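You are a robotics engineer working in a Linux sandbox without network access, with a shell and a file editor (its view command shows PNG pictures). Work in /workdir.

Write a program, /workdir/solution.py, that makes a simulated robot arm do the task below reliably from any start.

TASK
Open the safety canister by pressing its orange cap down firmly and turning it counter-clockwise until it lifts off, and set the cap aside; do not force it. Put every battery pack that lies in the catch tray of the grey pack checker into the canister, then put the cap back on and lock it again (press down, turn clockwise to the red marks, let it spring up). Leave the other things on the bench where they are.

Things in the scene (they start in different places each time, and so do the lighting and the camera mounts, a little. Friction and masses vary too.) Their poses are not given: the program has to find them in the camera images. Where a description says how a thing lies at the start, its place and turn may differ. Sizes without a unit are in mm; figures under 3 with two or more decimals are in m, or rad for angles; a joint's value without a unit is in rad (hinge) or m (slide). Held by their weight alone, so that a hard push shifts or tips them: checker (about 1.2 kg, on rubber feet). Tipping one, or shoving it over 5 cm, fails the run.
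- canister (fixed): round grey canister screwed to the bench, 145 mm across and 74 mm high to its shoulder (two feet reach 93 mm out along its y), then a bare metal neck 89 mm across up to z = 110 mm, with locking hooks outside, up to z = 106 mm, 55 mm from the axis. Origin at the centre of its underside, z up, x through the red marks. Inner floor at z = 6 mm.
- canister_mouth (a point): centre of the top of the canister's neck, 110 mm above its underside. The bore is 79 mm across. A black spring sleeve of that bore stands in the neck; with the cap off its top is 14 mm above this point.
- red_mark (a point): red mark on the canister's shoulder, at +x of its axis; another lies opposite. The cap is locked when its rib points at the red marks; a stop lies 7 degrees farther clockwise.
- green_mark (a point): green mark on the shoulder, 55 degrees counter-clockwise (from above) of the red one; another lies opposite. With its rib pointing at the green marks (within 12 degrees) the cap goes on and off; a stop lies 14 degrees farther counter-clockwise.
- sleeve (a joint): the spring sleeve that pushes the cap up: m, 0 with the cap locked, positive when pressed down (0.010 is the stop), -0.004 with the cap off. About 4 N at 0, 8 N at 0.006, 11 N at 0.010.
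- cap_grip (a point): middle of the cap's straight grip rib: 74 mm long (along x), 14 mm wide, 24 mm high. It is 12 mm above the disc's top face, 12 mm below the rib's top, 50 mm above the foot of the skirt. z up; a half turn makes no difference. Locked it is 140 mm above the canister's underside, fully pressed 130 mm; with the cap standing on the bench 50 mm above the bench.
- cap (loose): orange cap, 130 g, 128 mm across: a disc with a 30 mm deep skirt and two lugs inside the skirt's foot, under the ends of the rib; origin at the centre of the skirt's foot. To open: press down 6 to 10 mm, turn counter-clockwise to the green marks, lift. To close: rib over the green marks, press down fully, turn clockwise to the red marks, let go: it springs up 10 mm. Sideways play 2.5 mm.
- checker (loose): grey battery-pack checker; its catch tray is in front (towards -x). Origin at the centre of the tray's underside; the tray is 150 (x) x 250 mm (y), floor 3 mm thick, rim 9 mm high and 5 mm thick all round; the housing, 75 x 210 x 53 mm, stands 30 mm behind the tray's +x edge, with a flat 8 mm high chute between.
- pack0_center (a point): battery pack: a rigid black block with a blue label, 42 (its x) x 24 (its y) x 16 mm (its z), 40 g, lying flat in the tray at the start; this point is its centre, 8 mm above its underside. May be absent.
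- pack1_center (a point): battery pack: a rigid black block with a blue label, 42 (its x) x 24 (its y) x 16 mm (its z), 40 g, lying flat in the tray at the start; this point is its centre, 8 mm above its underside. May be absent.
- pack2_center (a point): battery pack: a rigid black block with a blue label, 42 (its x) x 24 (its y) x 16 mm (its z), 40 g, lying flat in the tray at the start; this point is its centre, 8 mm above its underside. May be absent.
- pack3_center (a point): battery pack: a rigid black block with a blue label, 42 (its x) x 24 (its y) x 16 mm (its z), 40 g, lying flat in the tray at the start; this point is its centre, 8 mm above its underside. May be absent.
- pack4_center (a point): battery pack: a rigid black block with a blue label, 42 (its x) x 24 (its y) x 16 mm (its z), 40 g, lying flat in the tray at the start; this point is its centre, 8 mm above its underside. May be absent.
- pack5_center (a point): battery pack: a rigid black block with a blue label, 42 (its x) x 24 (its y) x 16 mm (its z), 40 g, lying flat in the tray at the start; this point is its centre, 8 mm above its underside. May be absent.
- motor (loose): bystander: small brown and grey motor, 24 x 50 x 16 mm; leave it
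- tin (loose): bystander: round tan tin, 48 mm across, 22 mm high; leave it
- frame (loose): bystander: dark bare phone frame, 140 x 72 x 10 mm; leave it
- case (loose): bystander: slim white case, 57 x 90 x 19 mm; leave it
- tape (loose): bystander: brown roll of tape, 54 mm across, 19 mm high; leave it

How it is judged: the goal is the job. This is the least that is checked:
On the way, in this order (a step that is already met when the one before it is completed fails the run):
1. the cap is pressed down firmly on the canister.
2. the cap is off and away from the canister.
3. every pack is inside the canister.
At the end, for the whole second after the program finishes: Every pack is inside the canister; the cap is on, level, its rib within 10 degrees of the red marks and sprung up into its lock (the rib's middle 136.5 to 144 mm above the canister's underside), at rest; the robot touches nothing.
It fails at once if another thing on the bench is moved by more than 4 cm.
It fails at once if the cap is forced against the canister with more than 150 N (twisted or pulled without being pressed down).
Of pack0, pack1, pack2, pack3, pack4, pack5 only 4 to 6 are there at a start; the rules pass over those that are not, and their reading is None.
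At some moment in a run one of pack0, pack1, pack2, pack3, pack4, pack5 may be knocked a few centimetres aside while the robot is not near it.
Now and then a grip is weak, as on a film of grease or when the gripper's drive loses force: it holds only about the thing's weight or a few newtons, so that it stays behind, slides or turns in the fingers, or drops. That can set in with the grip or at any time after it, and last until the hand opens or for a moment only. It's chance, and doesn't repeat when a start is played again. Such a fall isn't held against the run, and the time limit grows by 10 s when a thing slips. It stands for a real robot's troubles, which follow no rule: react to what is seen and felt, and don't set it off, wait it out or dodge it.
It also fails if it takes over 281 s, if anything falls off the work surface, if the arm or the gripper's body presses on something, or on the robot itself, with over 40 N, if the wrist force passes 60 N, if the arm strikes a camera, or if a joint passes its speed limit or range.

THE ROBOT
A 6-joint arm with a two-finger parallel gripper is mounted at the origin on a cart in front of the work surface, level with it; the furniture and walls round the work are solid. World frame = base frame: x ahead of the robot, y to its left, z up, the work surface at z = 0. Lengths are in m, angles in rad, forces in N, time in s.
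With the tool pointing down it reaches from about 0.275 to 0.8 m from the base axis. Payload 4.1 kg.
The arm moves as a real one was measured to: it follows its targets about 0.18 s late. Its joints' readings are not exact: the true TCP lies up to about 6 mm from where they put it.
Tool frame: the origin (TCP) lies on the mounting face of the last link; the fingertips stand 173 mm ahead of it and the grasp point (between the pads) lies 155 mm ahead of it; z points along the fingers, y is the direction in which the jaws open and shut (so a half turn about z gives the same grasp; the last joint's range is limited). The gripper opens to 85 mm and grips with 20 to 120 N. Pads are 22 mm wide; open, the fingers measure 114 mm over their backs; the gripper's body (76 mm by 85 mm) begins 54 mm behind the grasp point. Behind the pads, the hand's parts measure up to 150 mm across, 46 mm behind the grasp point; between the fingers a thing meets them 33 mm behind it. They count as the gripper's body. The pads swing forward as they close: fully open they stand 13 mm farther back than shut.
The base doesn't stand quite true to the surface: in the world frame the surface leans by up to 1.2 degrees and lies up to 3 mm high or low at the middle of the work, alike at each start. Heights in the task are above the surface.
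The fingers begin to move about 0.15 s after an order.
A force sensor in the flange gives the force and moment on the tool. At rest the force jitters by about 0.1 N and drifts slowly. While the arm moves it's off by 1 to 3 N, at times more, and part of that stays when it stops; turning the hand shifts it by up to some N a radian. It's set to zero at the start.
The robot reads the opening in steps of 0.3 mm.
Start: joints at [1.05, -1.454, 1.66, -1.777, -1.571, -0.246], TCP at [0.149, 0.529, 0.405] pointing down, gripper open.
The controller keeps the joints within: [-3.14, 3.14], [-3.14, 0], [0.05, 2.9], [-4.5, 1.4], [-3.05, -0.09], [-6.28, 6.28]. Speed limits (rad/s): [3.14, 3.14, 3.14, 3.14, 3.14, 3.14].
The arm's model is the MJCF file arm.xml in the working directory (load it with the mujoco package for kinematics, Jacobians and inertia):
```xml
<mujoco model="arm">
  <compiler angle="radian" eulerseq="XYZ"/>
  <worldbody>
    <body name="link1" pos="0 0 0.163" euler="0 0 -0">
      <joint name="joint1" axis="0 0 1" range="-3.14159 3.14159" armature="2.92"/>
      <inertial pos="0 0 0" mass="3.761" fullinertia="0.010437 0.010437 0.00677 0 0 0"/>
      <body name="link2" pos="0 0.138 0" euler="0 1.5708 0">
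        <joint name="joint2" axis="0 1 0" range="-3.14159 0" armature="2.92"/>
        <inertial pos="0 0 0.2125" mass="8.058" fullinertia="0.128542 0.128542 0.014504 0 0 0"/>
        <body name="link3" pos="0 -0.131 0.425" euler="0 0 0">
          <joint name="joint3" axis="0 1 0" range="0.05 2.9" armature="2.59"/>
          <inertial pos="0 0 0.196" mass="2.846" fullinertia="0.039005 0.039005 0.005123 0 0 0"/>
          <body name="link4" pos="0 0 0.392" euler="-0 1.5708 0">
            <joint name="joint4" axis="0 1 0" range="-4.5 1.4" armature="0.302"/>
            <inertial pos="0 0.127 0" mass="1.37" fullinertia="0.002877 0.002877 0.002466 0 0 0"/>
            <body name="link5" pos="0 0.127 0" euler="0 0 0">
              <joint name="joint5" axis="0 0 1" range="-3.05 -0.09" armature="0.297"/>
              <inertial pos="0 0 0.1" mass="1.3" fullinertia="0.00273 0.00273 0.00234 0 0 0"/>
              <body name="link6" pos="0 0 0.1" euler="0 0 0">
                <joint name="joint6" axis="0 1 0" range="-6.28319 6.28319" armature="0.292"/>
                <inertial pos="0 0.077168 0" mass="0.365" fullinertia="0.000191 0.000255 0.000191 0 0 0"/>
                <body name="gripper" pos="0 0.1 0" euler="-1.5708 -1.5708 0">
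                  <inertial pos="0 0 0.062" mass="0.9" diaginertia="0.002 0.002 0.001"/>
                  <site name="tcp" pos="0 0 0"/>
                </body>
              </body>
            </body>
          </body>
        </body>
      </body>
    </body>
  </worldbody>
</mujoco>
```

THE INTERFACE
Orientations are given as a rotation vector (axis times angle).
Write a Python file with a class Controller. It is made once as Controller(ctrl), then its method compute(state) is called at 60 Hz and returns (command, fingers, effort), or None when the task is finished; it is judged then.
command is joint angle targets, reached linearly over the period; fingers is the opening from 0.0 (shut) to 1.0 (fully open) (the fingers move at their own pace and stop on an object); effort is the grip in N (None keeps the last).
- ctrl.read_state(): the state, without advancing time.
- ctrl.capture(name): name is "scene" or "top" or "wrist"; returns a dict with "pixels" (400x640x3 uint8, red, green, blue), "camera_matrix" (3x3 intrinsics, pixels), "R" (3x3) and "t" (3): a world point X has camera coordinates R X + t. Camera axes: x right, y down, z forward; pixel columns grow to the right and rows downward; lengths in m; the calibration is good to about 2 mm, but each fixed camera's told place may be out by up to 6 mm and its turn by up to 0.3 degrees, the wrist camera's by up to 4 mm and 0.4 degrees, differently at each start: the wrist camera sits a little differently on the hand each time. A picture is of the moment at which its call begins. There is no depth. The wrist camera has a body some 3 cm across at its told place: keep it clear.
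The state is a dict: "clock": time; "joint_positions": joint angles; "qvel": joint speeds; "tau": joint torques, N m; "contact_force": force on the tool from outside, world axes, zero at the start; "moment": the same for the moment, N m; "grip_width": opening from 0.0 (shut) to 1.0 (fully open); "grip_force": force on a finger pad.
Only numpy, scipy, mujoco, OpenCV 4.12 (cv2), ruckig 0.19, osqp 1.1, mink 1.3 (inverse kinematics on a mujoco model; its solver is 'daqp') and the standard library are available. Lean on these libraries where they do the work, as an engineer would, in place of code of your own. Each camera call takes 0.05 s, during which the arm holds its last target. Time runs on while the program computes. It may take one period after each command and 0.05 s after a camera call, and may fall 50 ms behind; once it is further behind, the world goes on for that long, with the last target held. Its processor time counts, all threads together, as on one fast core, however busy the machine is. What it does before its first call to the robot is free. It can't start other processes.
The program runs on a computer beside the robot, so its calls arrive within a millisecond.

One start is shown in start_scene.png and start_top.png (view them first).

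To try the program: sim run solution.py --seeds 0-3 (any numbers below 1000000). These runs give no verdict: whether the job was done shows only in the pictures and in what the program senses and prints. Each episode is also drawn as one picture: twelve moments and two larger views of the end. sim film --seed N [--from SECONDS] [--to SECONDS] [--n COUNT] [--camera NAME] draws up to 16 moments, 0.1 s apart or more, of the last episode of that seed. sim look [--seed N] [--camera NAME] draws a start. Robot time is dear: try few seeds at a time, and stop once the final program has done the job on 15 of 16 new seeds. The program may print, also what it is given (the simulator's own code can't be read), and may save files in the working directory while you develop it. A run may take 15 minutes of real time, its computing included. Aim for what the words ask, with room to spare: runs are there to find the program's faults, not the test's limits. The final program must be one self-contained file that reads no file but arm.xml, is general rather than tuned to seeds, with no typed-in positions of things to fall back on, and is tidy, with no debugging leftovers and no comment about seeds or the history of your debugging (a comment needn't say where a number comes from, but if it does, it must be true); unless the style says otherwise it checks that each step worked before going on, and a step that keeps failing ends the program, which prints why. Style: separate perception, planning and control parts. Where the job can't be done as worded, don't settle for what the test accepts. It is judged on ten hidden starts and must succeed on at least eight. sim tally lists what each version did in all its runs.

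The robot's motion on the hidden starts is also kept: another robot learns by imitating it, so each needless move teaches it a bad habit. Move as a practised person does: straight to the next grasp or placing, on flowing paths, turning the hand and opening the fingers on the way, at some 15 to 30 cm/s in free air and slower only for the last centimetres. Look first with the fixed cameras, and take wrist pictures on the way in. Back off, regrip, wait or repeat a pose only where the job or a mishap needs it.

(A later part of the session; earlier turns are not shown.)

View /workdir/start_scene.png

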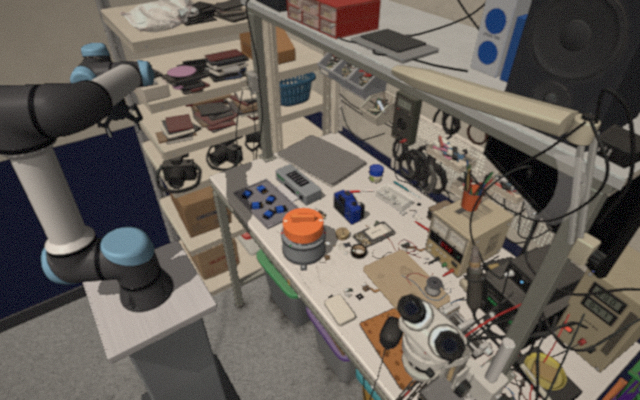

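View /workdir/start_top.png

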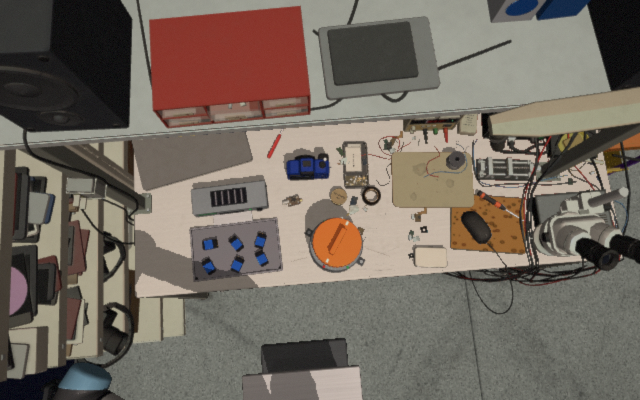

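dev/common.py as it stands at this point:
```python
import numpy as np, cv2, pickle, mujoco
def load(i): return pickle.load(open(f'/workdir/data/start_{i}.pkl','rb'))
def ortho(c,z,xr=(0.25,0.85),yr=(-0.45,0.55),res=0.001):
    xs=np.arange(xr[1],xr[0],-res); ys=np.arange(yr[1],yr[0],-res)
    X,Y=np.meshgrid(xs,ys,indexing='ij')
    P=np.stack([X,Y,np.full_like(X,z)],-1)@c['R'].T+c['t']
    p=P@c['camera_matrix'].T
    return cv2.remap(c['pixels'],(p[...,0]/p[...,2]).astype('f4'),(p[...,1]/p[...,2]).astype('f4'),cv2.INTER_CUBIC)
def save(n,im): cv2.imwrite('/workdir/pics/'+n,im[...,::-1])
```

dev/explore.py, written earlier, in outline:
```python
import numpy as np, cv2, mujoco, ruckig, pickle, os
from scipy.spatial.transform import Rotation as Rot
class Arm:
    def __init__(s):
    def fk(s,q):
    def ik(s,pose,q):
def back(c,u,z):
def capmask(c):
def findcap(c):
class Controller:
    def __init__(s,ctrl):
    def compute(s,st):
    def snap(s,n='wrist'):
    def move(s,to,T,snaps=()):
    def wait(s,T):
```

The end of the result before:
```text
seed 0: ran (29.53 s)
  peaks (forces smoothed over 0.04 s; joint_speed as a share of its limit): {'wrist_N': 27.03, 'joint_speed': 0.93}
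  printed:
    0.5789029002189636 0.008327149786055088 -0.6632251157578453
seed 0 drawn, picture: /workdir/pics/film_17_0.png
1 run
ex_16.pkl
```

```bash
cd /workdir/dev; cat >> common.py <<'E'
def plot(t,series,name,W=1500,H=260):
    rows=[]
    for title,Y in series:
        Y=np.array(Y,float).reshape(len(t),-1);im=np.full((H,W,3),255,'u1');lo,hi=Y.min(),Y.max()+1e-9
        for k in range(5):
            y=int(H-15-(H-30)*k/4);cv2.line(im,(0,y),(W,y),(225,)*3);cv2.putText(im,f'{lo+(hi-lo)*k/4:.4g}',(0,y),0,.4,(0,0,0))
        for x in np.arange(np.ceil(t[0]),t[-1],max(1,int((t[-1]-t[0])/25))):
            u=int(50+(W-60)*(x-t[0])/(t[-1]-t[0]));cv2.line(im,(u,0),(u,H),(225,)*3);cv2.putText(im,f'{x:.0f}',(u,H-2),0,.4,(0,0,0))
        for j,col in zip(range(Y.shape[1]),[(220,0,0),(0,160,0),(0,0,230),(200,150,0),(0,170,170),(170,0,170)]):
            cv2.polylines(im,[np.c_[50+(W-60)*(t-t[0])/(t[-1]-t[0]),H-15-(H-30)*(Y[:,j]-lo)/(hi-lo)].astype('i4')],False,col)
        cv2.putText(im,title,(W//2,14),0,.5,(0,0,0));rows.append(im)
    save(name,np.vstack(rows))
def sheet(ims,name,n=3):
    ims=list(ims)
    while len(ims)%n: ims.append(ims[0]*0)
    save(name,np.vstack([np.hstack(ims[i:i+n]) for i in range(0,len(ims),n)]))
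E
python - <<'E'
from common import *
log,pics=pickle.load(open('../data/ex_16.pkl','rb'))
sheet([p['pixels'] for p in pics[3:]],'a.png')
A=lambda k,l=log:np.array([x[k] for x in l])
plot(A('clock'),[('F',A('contact_force')),('M',A('moment')),('err',A('p')-A('cmd')[:,:3]),('qvel',A('qvel'))],'b.png')
l=[x for x in log if x['tag'] in('touch','up','grip')]
plot(A('clock',l),[('F',A('contact_force',l)),('M',A('moment',l)),('z',np.c_[A('p',l)[:,2],A('cmd',l)[:,2]]),('err',A('p',l)-A('cmd',l)[:,:3]),('w',A('grip_width',l)*85),('gf',A('grip_force',l))],'c.png')
E
```

View /workdir/pics/a.png

View /workdir/pics/b.png

View /workdir/pics/c.png

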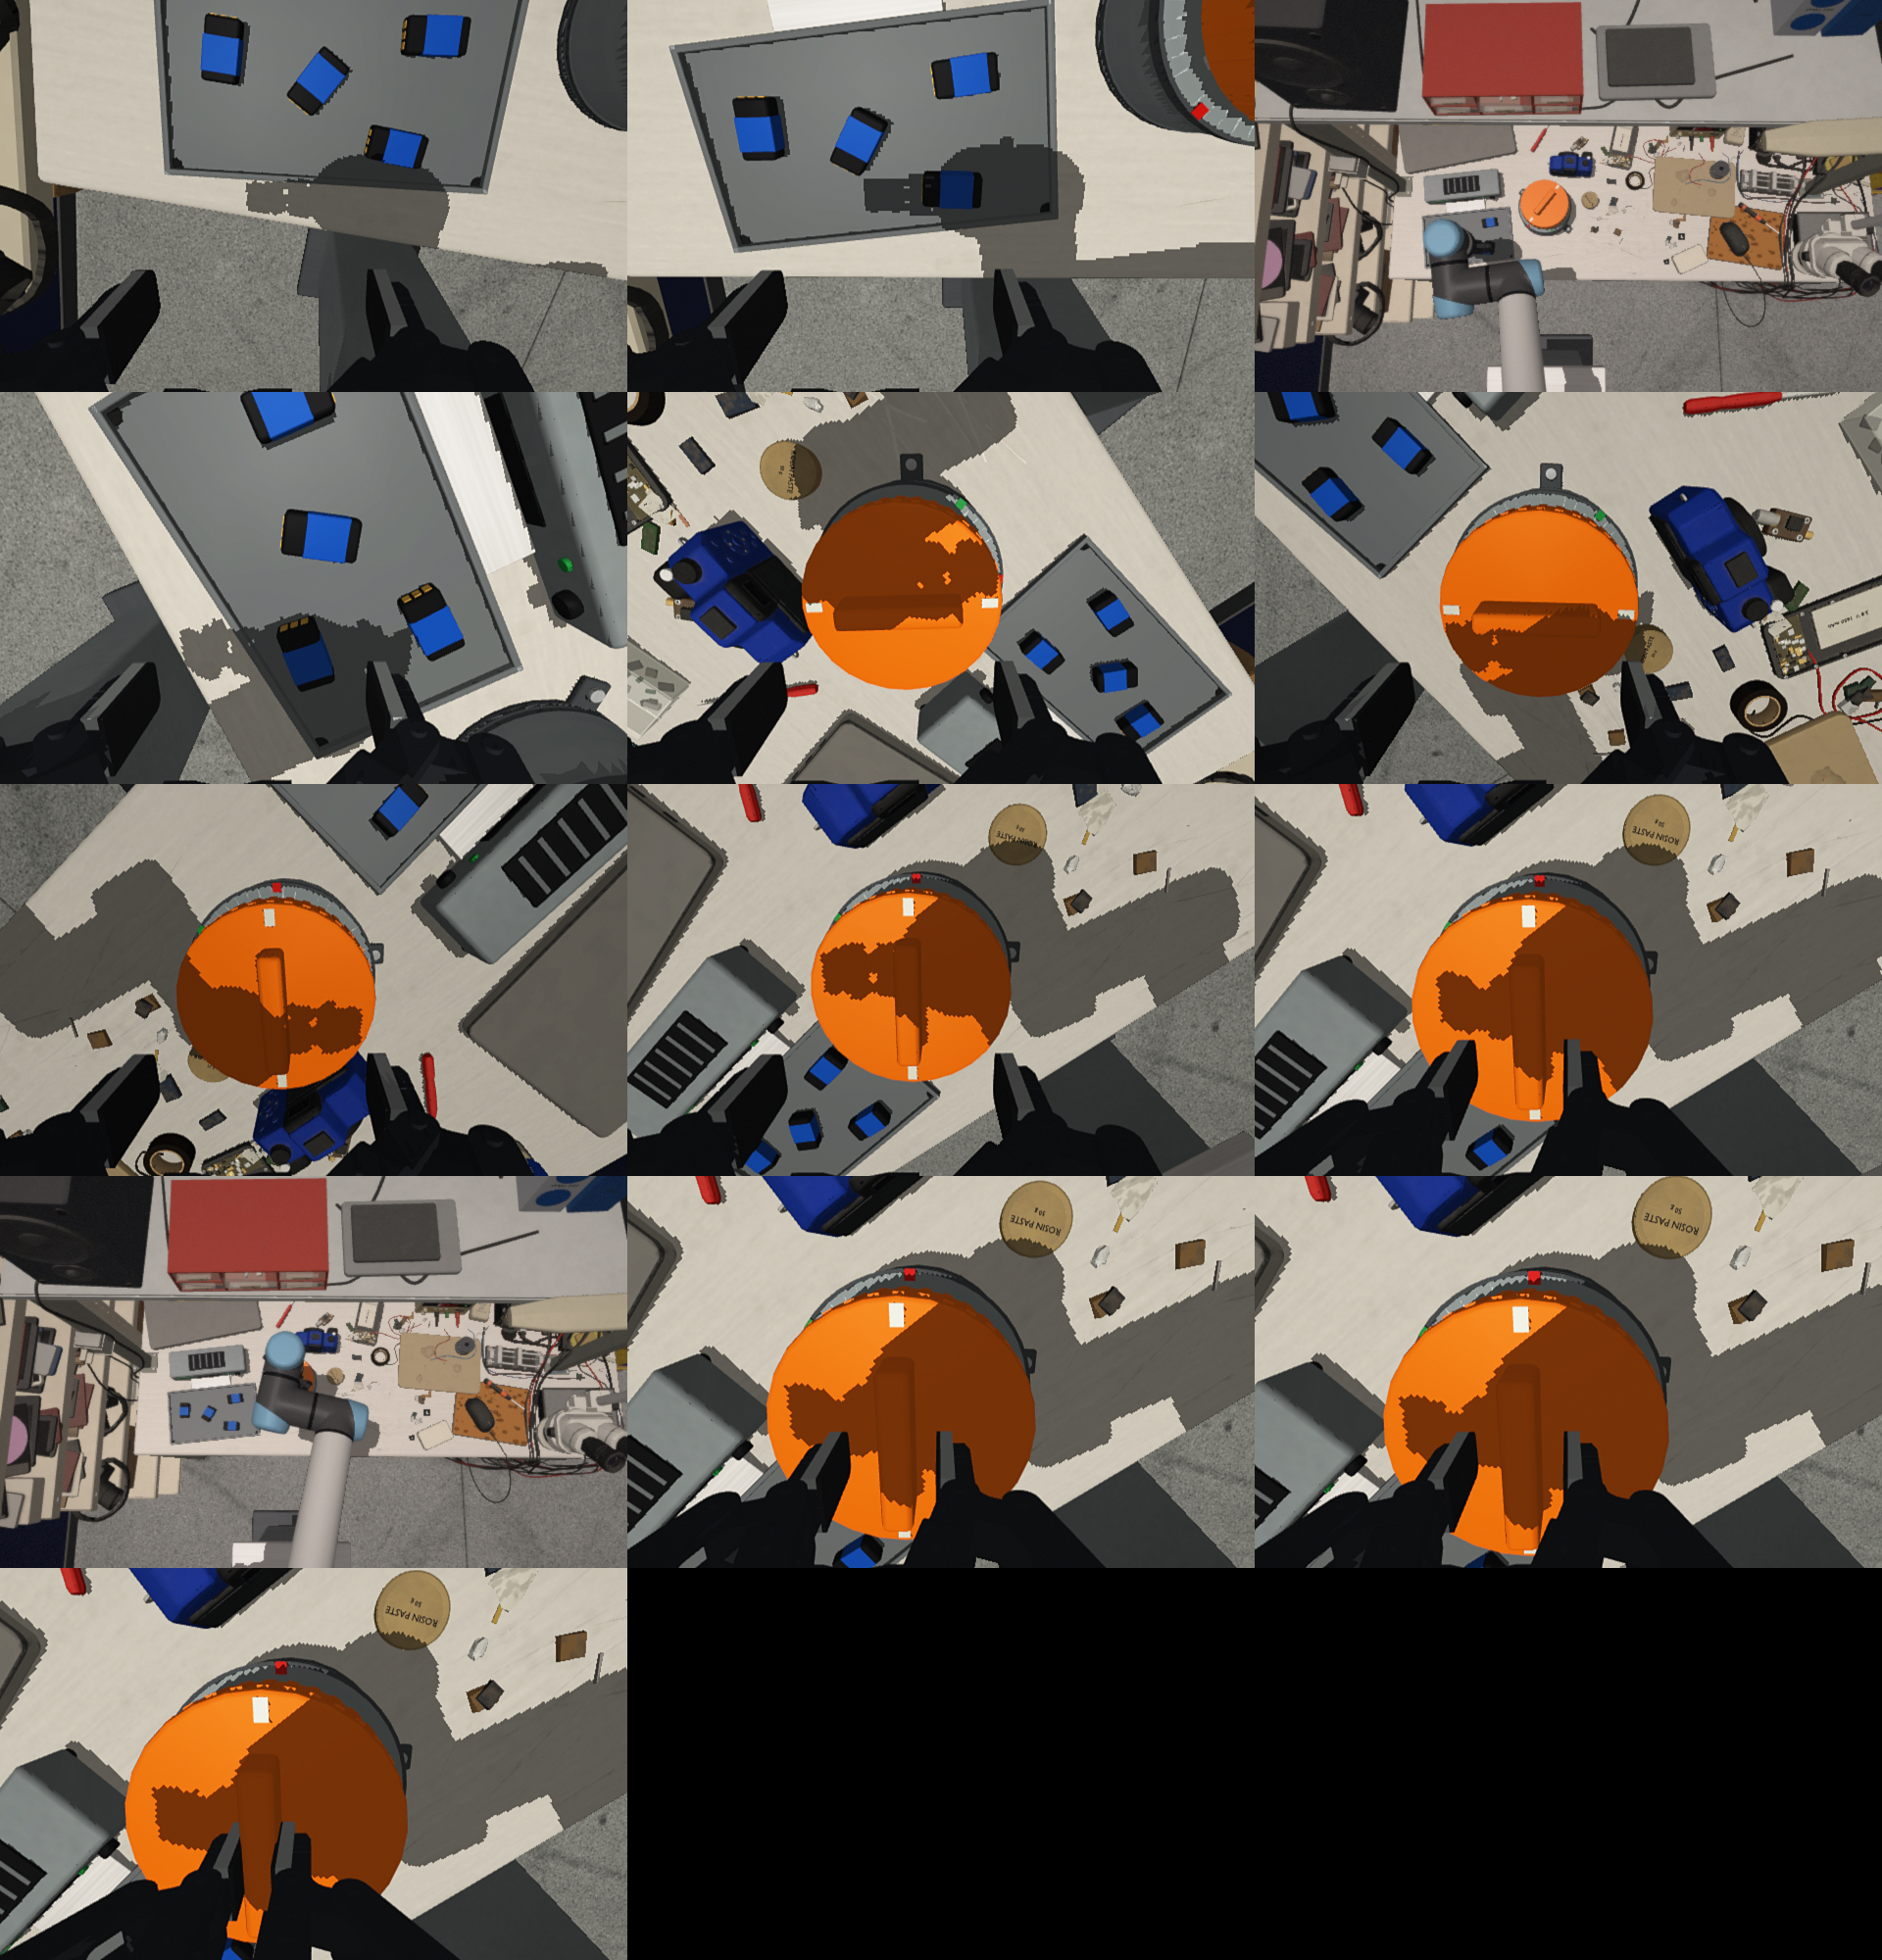

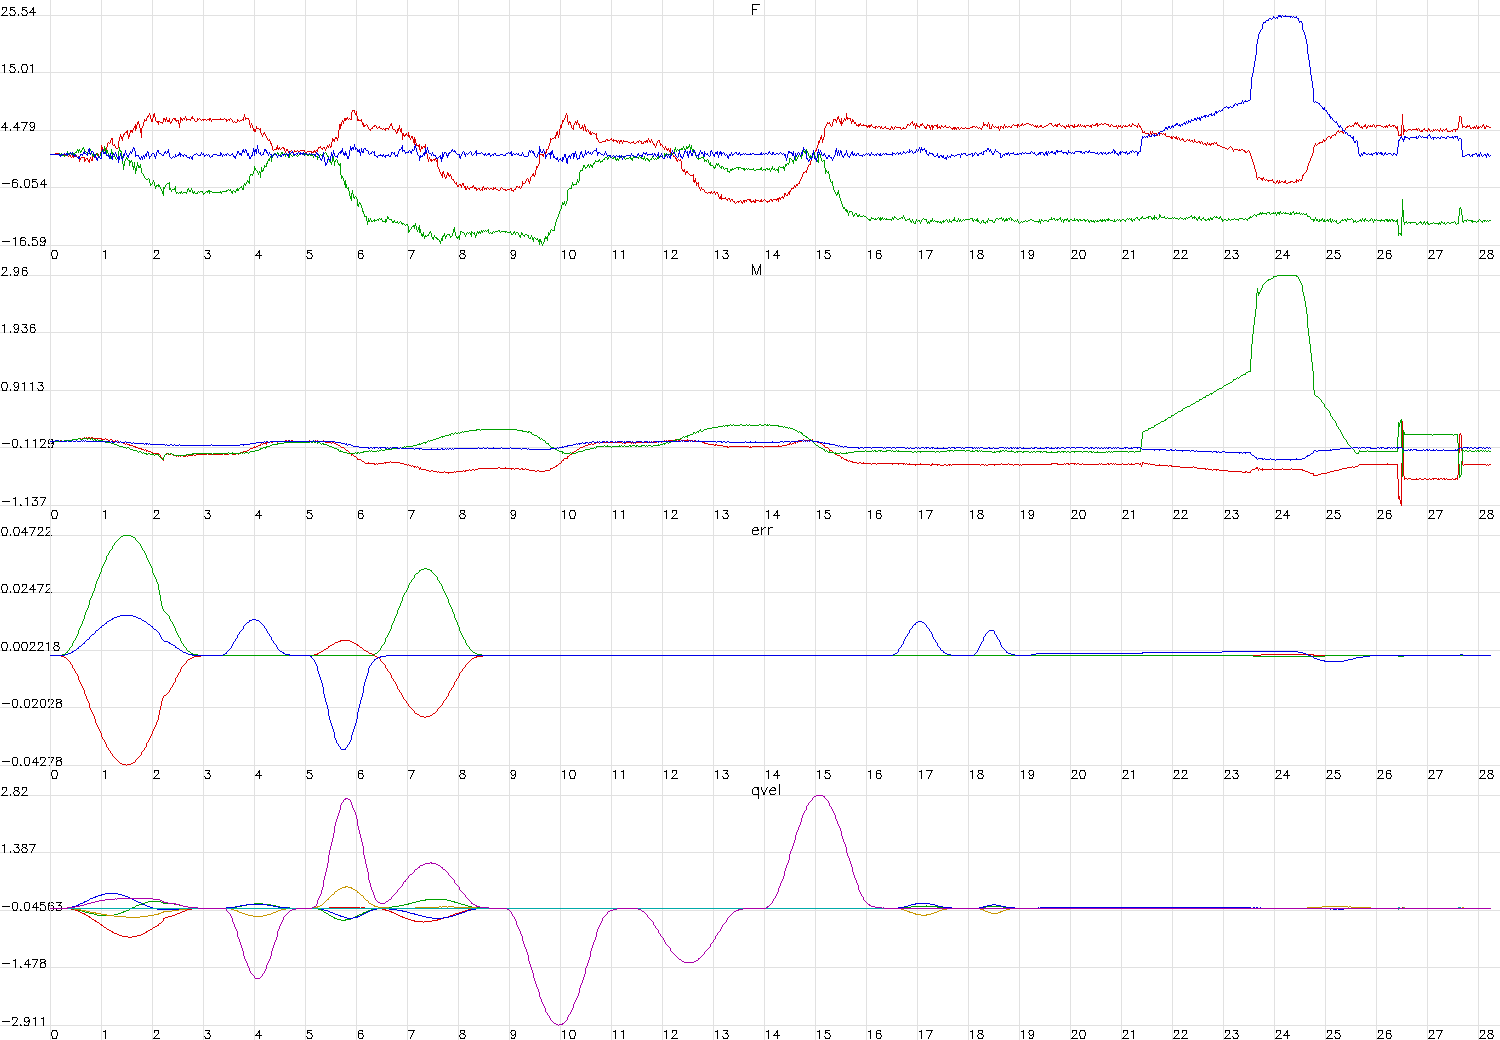

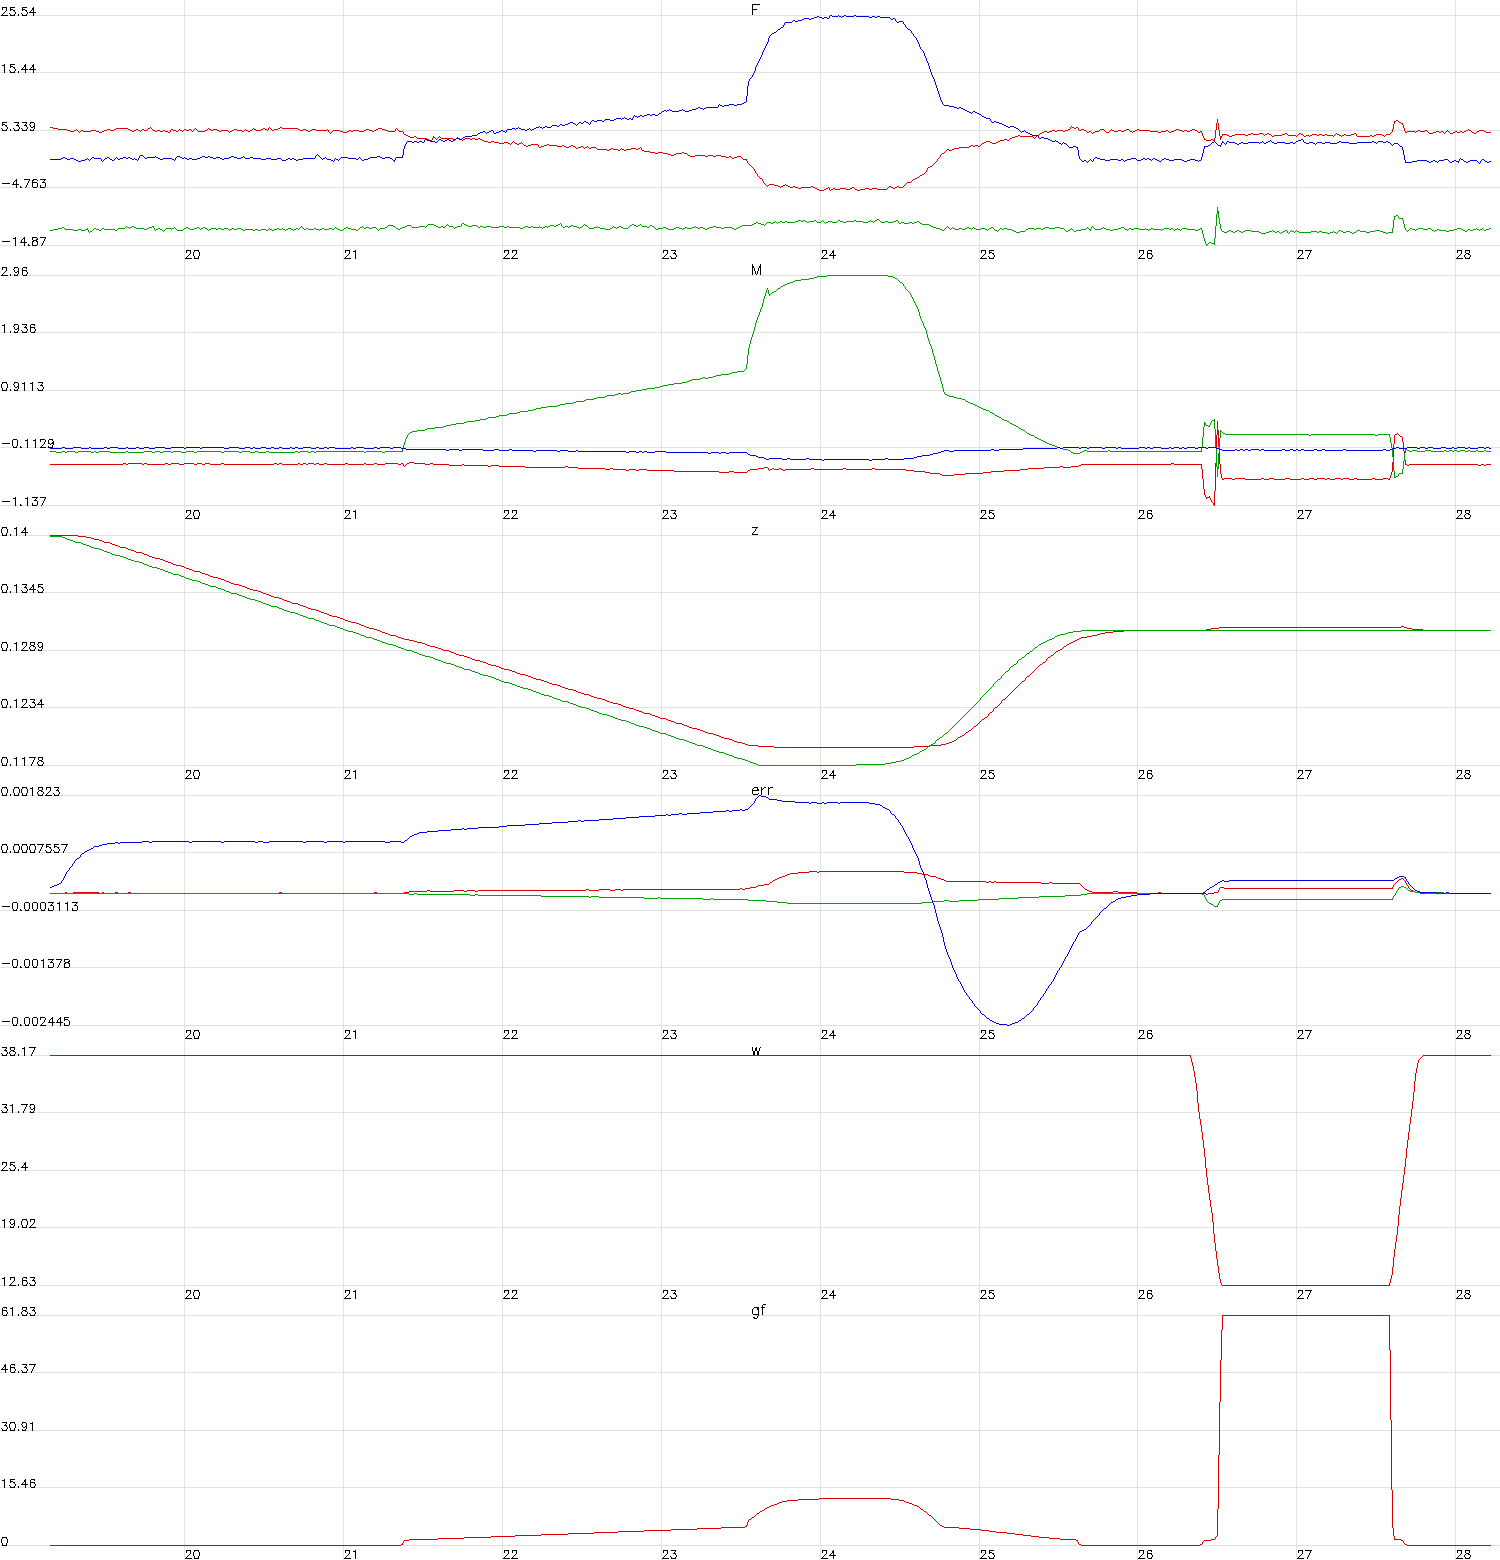

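```bash
cd /workdir/dev; cat > cal.py <<'E'
from common import *
from scipy.optimize import least_squares
from scipy.spatial.transform import Rotation as Rot
import os;os.chdir('/workdir')
from explore import Arm,back
log,pics=pickle.load(open('data/ex_16.pkl','rb'))
A=lambda k,l=log:np.array([x[k] for x in l])
R=A('R');F=np.einsum('nji,nj->ni',R,A('contact_force'));M=np.einsum('nji,nj->ni',R,A('moment'))
plot(A('clock')[:1200],[('Ft',F[:1200]),('Mt',M[:1200]),('q6',A('joint_positions')[:1200,5]),('psi',A('cmd')[:1200,3])],'b.png')
arm=Arm();obs=[]
for c in pics[7:]:
    if c['name']!='wrist': continue
    p,R=arm.fk(c['st']['joint_positions'])
    im=c['pixels'].astype(int)
    o=((im[...,0]>1.6*im[...,1])&(im[...,0]>3*im[...,2])&(im[...,0]>60)).astype('u1')
    k=max(cv2.findContours(o,0,1)[0],key=cv2.contourArea);h=np.zeros_like(o);cv2.fillConvexPoly(h,cv2.convexHull(k),1)
    w=((im[...,2]>150)&(h>0)).astype('u1');n,l,s,ce=cv2.connectedComponentsWithStats(w)
    u=ce[1:][s[1:,4]>30];P=back(c,u,.128);print(p.round(4),s[1:,4][s[1:,4]>30],P[:,:2].round(4).tolist(), np.linalg.norm(P[0]-P[-1]))
    if len(u)==2 and p[2]>.15: obs.append((c,p,R,u[np.argsort(P[:,0])]))
def res(x):
    r=[]
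    for c,p,R,u in obs:
        Rc=c['R']@R; o=R.T@(-c['R'].T@c['t']-p)
        Rc=Rot.from_rotvec(x[3:6]).as_matrix()@Rc;o=o+x[:3]
        P=x[6:12].reshape(2,3);v=((P-p)@R-o)@Rc.T@c['camera_matrix'].T
        r+=list((v[:,:2]/v[:,2:]-u).ravel())
    return np.r_[r,x[:3]/.002*.3,x[3:6]/.004*.3,(x[[8,11]].mean()-.1273)/.001]
s=least_squares(res,np.r_[np.zeros(6),.53,.04,.128,.62,-.02,.128],x_scale=.001);print(s.x.round(4),s.fun.round(2),np.linalg.norm(s.x[6:9]-s.x[9:]))
print(np.sqrt(np.diag(np.linalg.inv(s.jac.T@s.jac)))*.3)
save('a.png',np.hstack([cv2.resize(pics[10]['pixels'][70:330,160:420],None,fx=3.5,fy=3.5,interpolation=0),cv2.resize(pics[6]['pixels'][70:330,240:500],None,fx=3.5,fy=3.5,interpolation=0)]))
E
python cal.py
```

View /workdir/pics/b.png

View /workdir/pics/a.png

```text
[0.5789 0.0083 0.2   ] [144 143] [[0.5389, 0.0424], [0.6277, -0.027]] 0.11265316805299407
[0.5789 0.0083 0.2   ] [144  91] [[0.5322, 0.036], [0.622, -0.0331]] 0.11326167888311667
[0.5789 0.0083 0.2   ] [173 101] [[0.5386, 0.036], [0.6273, -0.0338]] 0.11285090959095788
[0.5789 0.0083 0.2   ] [190 108] [[0.6213, -0.0272], [0.5324, 0.0426]] 0.11294653582178772
[0.5789 0.0083 0.16  ] [285  91] [[0.621, -0.0272], [0.5303, 0.0441]] 0.11538456030074819
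[0.5789 0.0083 0.14  ] [354  74] [[0.6208, -0.0273], [0.5287, 0.045]] 0.11711672979036997
[0.5793 0.0081 0.1195] [423  37] [[0.6216, -0.0295], [0.5353, 0.0382]] 0.10965887597689845
[0.579  0.0082 0.1311] [403] [[0.6225, -0.0256]] 0.0
[ 9.000e-04 -1.700e-03  9.600e-03 -1.000e-04 -5.700e-03 -2.500e-03
  5.374e-01  3.810e-02  1.281e-01  6.226e-01 -2.870e-02  1.269e-01] [ 0.35  0.16 -0.23 -0.27 -0.18  0.28 -0.37  0.58  0.14  0.17  0.57 -0.29
  0.14  0.64  0.02 -0.13 -0.09 -0.91 -0.24 -0.13  0.13 -0.26  1.44 -0.
 -0.42 -0.19  0.22] 0.10818668695723008
[0.00078485 0.00054791 0.00119907 0.00246889 0.00229138 0.00382864
 0.00030417 0.00026858 0.00033133 0.00032157 0.00029693 0.00033827]
```

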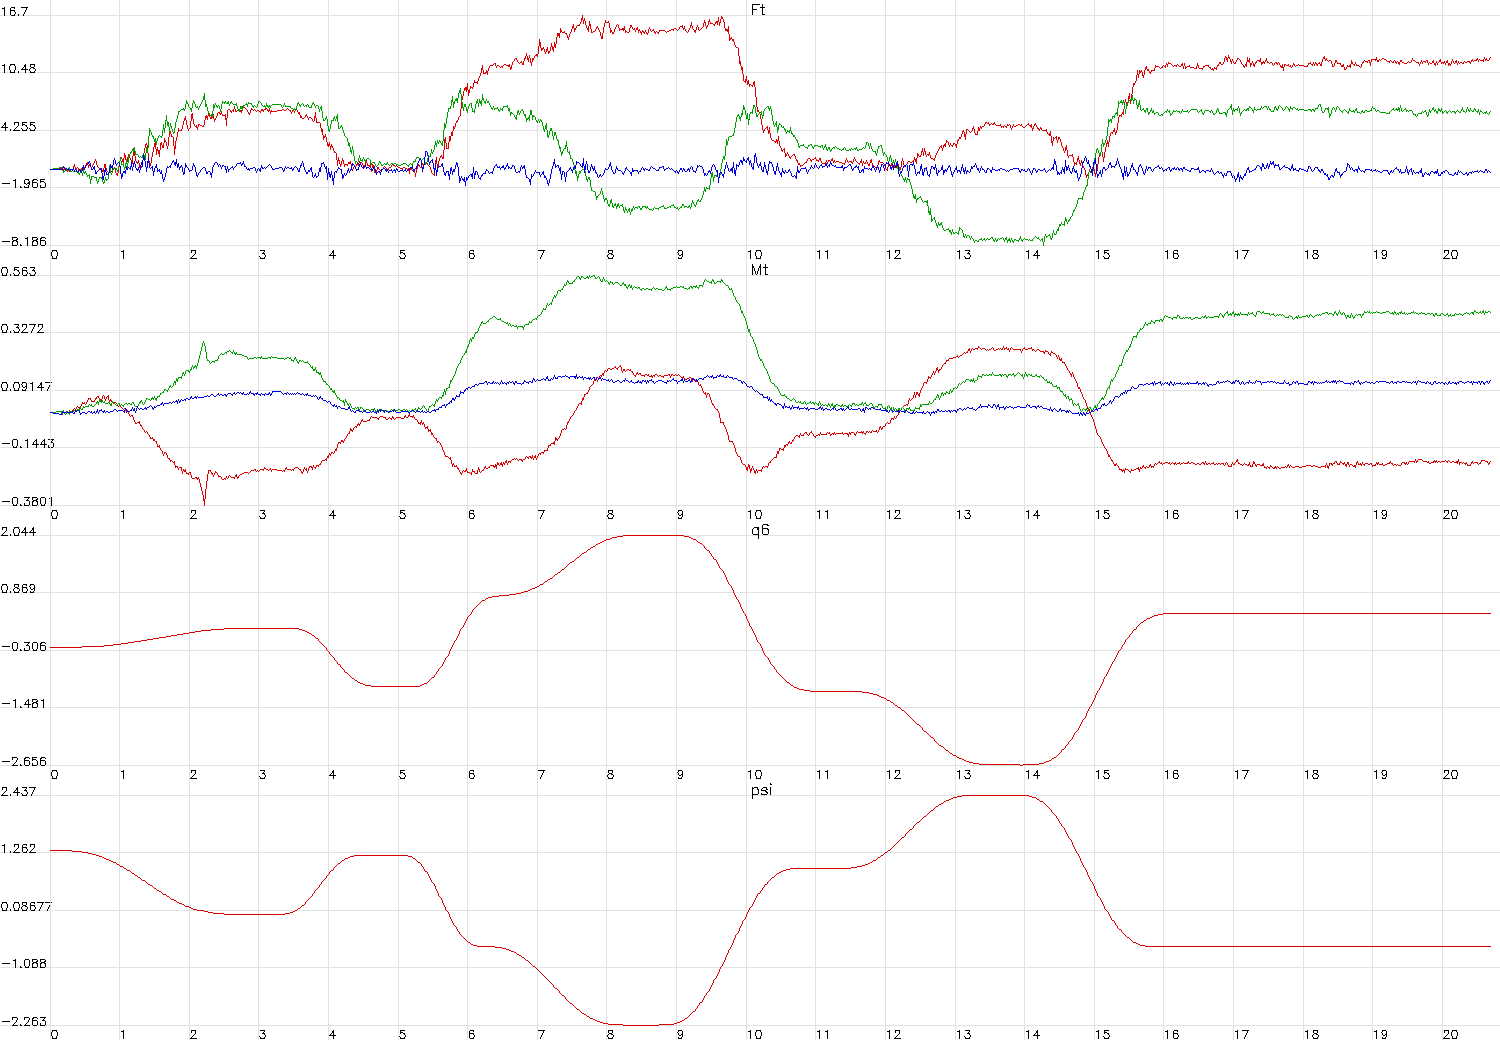

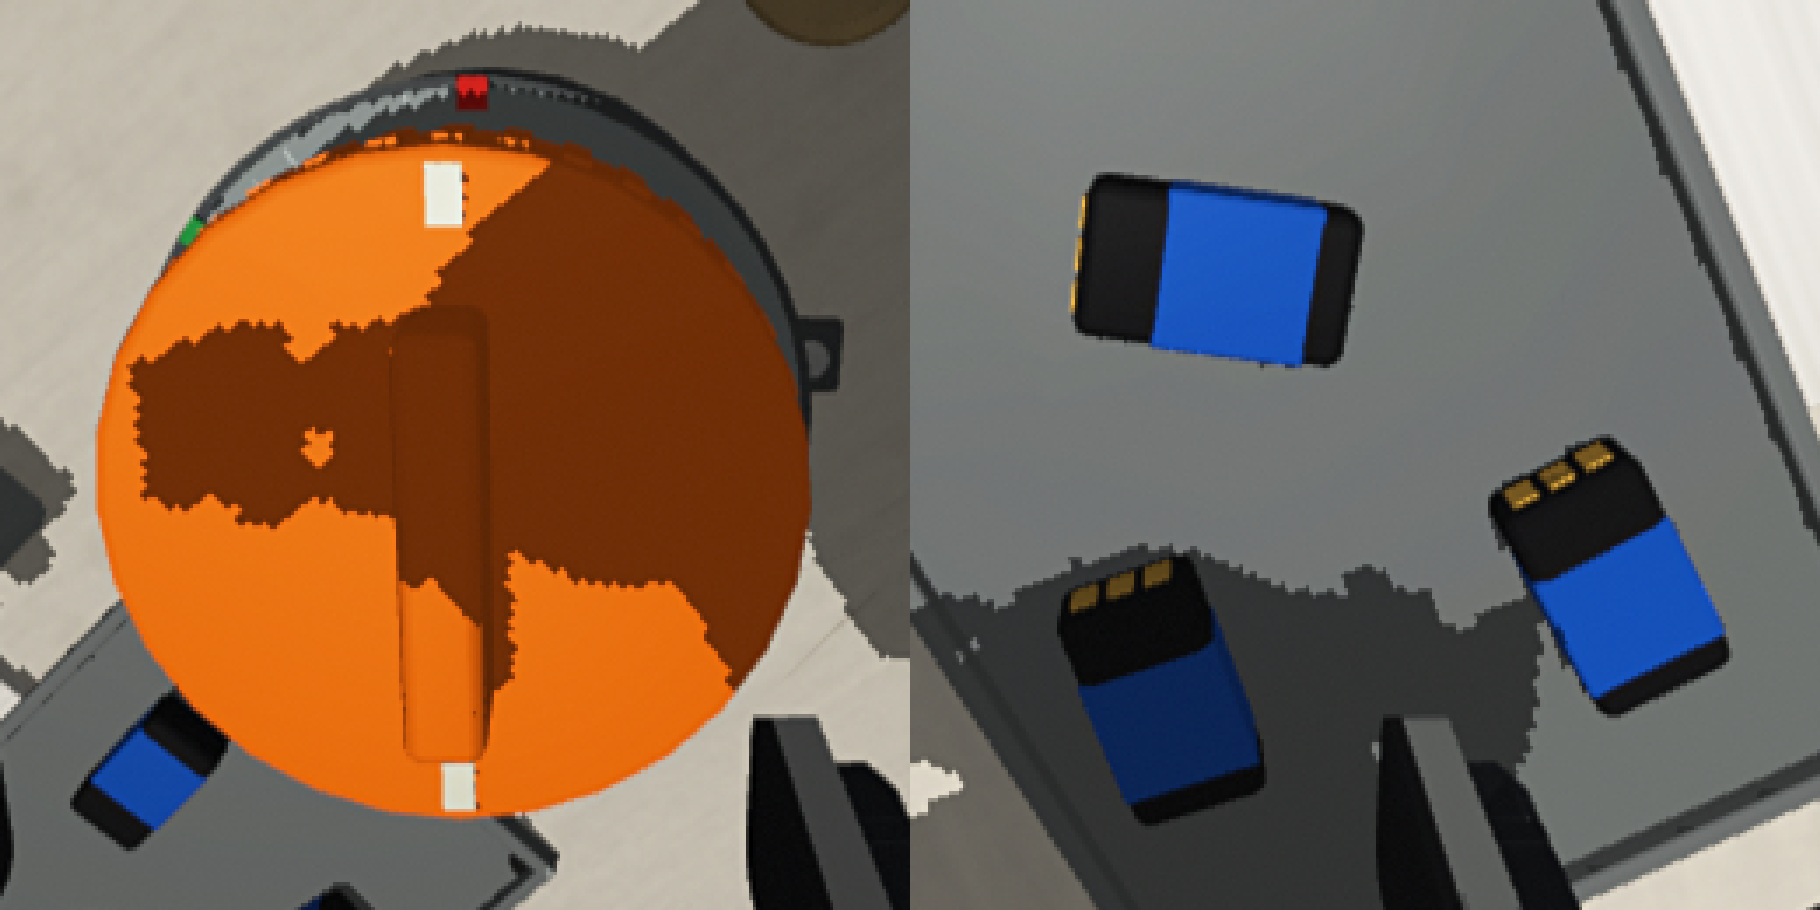

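```bash
cd /workdir/dev; cat > pad.py <<'E'
from common import *
from scipy.optimize import least_squares
from scipy.spatial.transform import Rotation as Rot
import os;os.chdir('/workdir')
from explore import Arm,back
arm=Arm()
def edges(g):
    hw,yi,yo,z1,z0,x0=g;P=[];Q=[]
    def add(a,b,n):
        a,b=np.array(a),np.array(b)
        for t in np.linspace(0,1,n): p=a+(b-a)*t+[x0,0,0];P.append(p);Q.append(p+(b-a)*.01)
    # inside of the pad on a fixed side
    add((hw,-yo,z0+.004),(hw,-yo,z1-.004),10)
    add((hw,-yo+.0004,z1),(hw,-yi-.0006,z1),4)
    add((.006,-yi,z1),(-.006,-yi,z1),6)
    add((-hw,-yi,z1-.004),(-hw,-yi,z0+.004),10)
    add((hw,yo,z1-.004),(hw,yo,z0+.004),10)
    add((hw,yi+.0006,z1),(hw,yo-.0004,z1),4)
    add((-.006,yi,z1),(.006,yi,z1),6)
    add((-hw,yi,z1-.018),(-hw,yi,z1-.004),6)
    return np.array(P),np.array(Q)
def pr(S,x,P):
    Rc,o,K=S[:3];v=(P-o-x[:3])@(Rot.from_rotvec(x[3:6]).as_matrix()@Rc).T@K.T;return v[:,:2]/v[:,2:]
def meas(S,x,g,rng,coarse=False):
    P,Q=edges(g);u=pr(S,x,P);d=pr(S,x,Q)-u;d/=np.linalg.norm(d,axis=1)[:,None];n=np.c_[d[:,1],-d[:,0]]
    f=lambda w:cv2.remap(S[3],w[...,0].astype('f4'),w[...,1].astype('f4'),1)
    if coarse:
        sh=np.mgrid[-14:15,-14:25].reshape(2,-1).T
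        G=f(u+n*1.5+sh[:,None])-f(u-n*1.5+sh[:,None]);G=np.clip(G,-.6,.6)
        for k in (P[:,1]<0,P[:,1]>0): u[k]+=sh[G[:,k].sum(1).argmax()]
    s=np.arange(-rng,rng+.01,.25)[:,None,None];G=np.maximum(f(u+n*(s+.7))-f(u+n*(s-.7)),0)**3+1e-9
    return u+n*((G*s[:,0]).sum(0)/G.sum(0))[:,None],n
SS=[]
ex=pickle.load(open('data/ex_16.pkl','rb'))[1][0]
for i in range(17):
    if i<16: s=load(i);c=s['wrist'];q=s['state']['joint_positions']
    else: c=ex;q=c['st']['joint_positions']
    p,R=arm.fk(q);p=p-.173*R[:,2]
    SS.append((c['R']@R,R.T@(-c['R'].T@c['t']-p),c['camera_matrix'],cv2.GaussianBlur(np.log(c['pixels'].mean(2).astype('f4')+10),(0,0),.6),c['pixels']))
g=np.array([.011,.0425,.0443,.16,.1225,0])
X=np.zeros((17,6))
for it in range(3):
    Ms=[meas(S,x,g,3,it==0) for S,x in zip(SS,X)]
    def r1(x,S,M,g): return np.r_[((pr(S,x,edges(g)[0])-M[0])*M[1]).sum(1),x[:3]/.003*.5,x[3:]/.003*.5]
    for i in range(17):
        s=least_squares(r1,X[i],args=(SS[i],Ms[i],g),x_scale=.001,loss='soft_l1',f_scale=.5);X[i]=s.x
        if it==2: print(i,(s.x*1000).round(1),s.fun[:-6].std().round(2))
print((X[:16].mean(0)*1000).round(1),(X[:16].std(0)*1000).round(1))
print(np.mean([r1(X[i],SS[i],Ms[i],g) for i in range(16)],0).round(1))
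def rg(v):
    gg=np.r_[v[:4],v[3]-.0375,v[4]];return np.concatenate([r1(v[5+6*i:11+6*i],SS[i],Ms[i],gg) for i in range(16)])
s=least_squares(rg,np.r_[g[:4],0,X[:16].ravel()],x_scale=.001,loss='soft_l1',f_scale=.5,max_nfev=15);print(s.x[:5]*1000,s.fun.std());print((s.x[5:].reshape(-1,6)*1000).round(1))
ims=[]
for i in (0,5,9):
    im=cv2.resize((255*(SS[i][4]/255.)**.6).astype('u1'),None,fx=5,fy=5,interpolation=0)
    for u in pr(SS[i],X[i],edges(g)[0]): cv2.circle(im,tuple(((u+.5)*5).astype(int)),2,(255,0,0),-1)
    ims.append(np.hstack([im[1300:,200:900],im[1300:,1600:2300]]))
save('a.png',np.vstack(ims[:2]))
E
python pad.py
```

View /workdir/pics/a.png

```text
0 [ 2.3 -1.   3.2 -4.4 -0.8  7. ] 0.85
1 [ 2.2  2.8  2.7 -3.2 -0.3 12.8] 0.93
2 [ 0.2 -0.   3.8 -3.7  0.  13.8] 0.93
3 [ 3.5 -0.1  1.6 -3.8  2.8 17.2] 0.89
4 [-0.   0.3 -1.1 -2.8  0.2 10.3] 0.92
5 [ 0.4 -1.   4.9 -4.8  0.2 11.4] 0.88
6 [-2.1 -0.7  0.3 -2.3  1.  16.8] 0.9
7 [ 0.5  1.8  2.6 -4.9  2.1  9.9] 0.86
8 [ 1.7  1.5  2.7 -3.2  1.1 20. ] 0.95
9 [ 3.7 -0.1  0.6 -3.5  5.6 14.5] 0.91
10 [ 3.   2.9  0.1 -3.   0.2  9.8] 0.87
11 [ 0.6 -1.2  2.9 -1.7  0.8 11.6] 0.87
12 [-0.9  0.4  4.5 -3.5 -0.7 13.5] 0.91
13 [ 0.8 -1.7  3.6 -2.4  1.4 16.7] 0.92
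14 [ 2.2 -0.8  2.8 -3.2 -0.8 11.4] 0.88
15 [-0.2  3.6  4.3 -4.2 -0.6 16.1] 0.77
16 [ 2.3 -1.   3.2 -4.6 -0.7  7. ] 0.86
[ 1.1  0.4  2.5 -3.4  0.8 13.3] [1.6 1.6 1.7 0.8 1.6 3.3]
[ 0.3  0.2  0.2  0.1  0.   0.  -0.1 -0.1 -0.1 -0.4  2.7  2.7  2.7  2.7
 -0.5 -0.5 -0.6 -0.7 -0.8 -0.8  0.8  0.8  0.7  0.7  0.6  0.6  0.5  0.5
  0.4  0.4  0.2  0.2  0.1  0.1  0.   0.  -0.  -0.1 -0.1 -0.2  0.3  0.3
  0.3  0.3 -0.1 -0.5 -0.6 -0.6 -0.6 -0.8  1.6  1.6  1.4  1.4  1.3  1.3
  0.2  0.1  0.4 -0.6  0.1  2.2]
[  9.49183952  39.39012815  41.64687506 148.04477137   4.84957621] 0.5476660189742022
[[ 1.4 -1.   0.4 -0.6  6.6 -2.7]
 [ 0.9  3.2  0.1 -0.8 11.   0.3]
 [-0.9  0.4  1.2 -0.8 10.5  1.6]
 [ 2.2  0.7 -0.7 -0.3 15.8  3.8]
 [-1.1  0.7 -3.5 -0.6 10.6 -1.3]
 [-0.5 -0.6  2.2 -0.7 10.2  0.2]
 [-3.  -0.  -2.1  0.  13.3  4.1]
 [-0.6  2.4  0.3 -0.6 15.1 -2.5]
 [ 0.4  2.3  0.3 -0.7 14.9  6. ]
 [ 2.4  0.9 -1.6 -0.2 19.6  0.9]
 [ 1.7  3.1 -2.2 -0.1 10.8 -2. ]
 [-0.5 -0.7  0.2  0.2 11.5 -0.1]
 [-1.9  0.7  1.8 -0.8  9.5  1.7]
 [-0.4 -1.   0.8 -0.7 13.3  3.7]
 [ 1.1 -0.7 -0.  -0.6  6.9  0.5]
 [-1.2  3.5  1.5 -0.7  8.8  5.1]]
```

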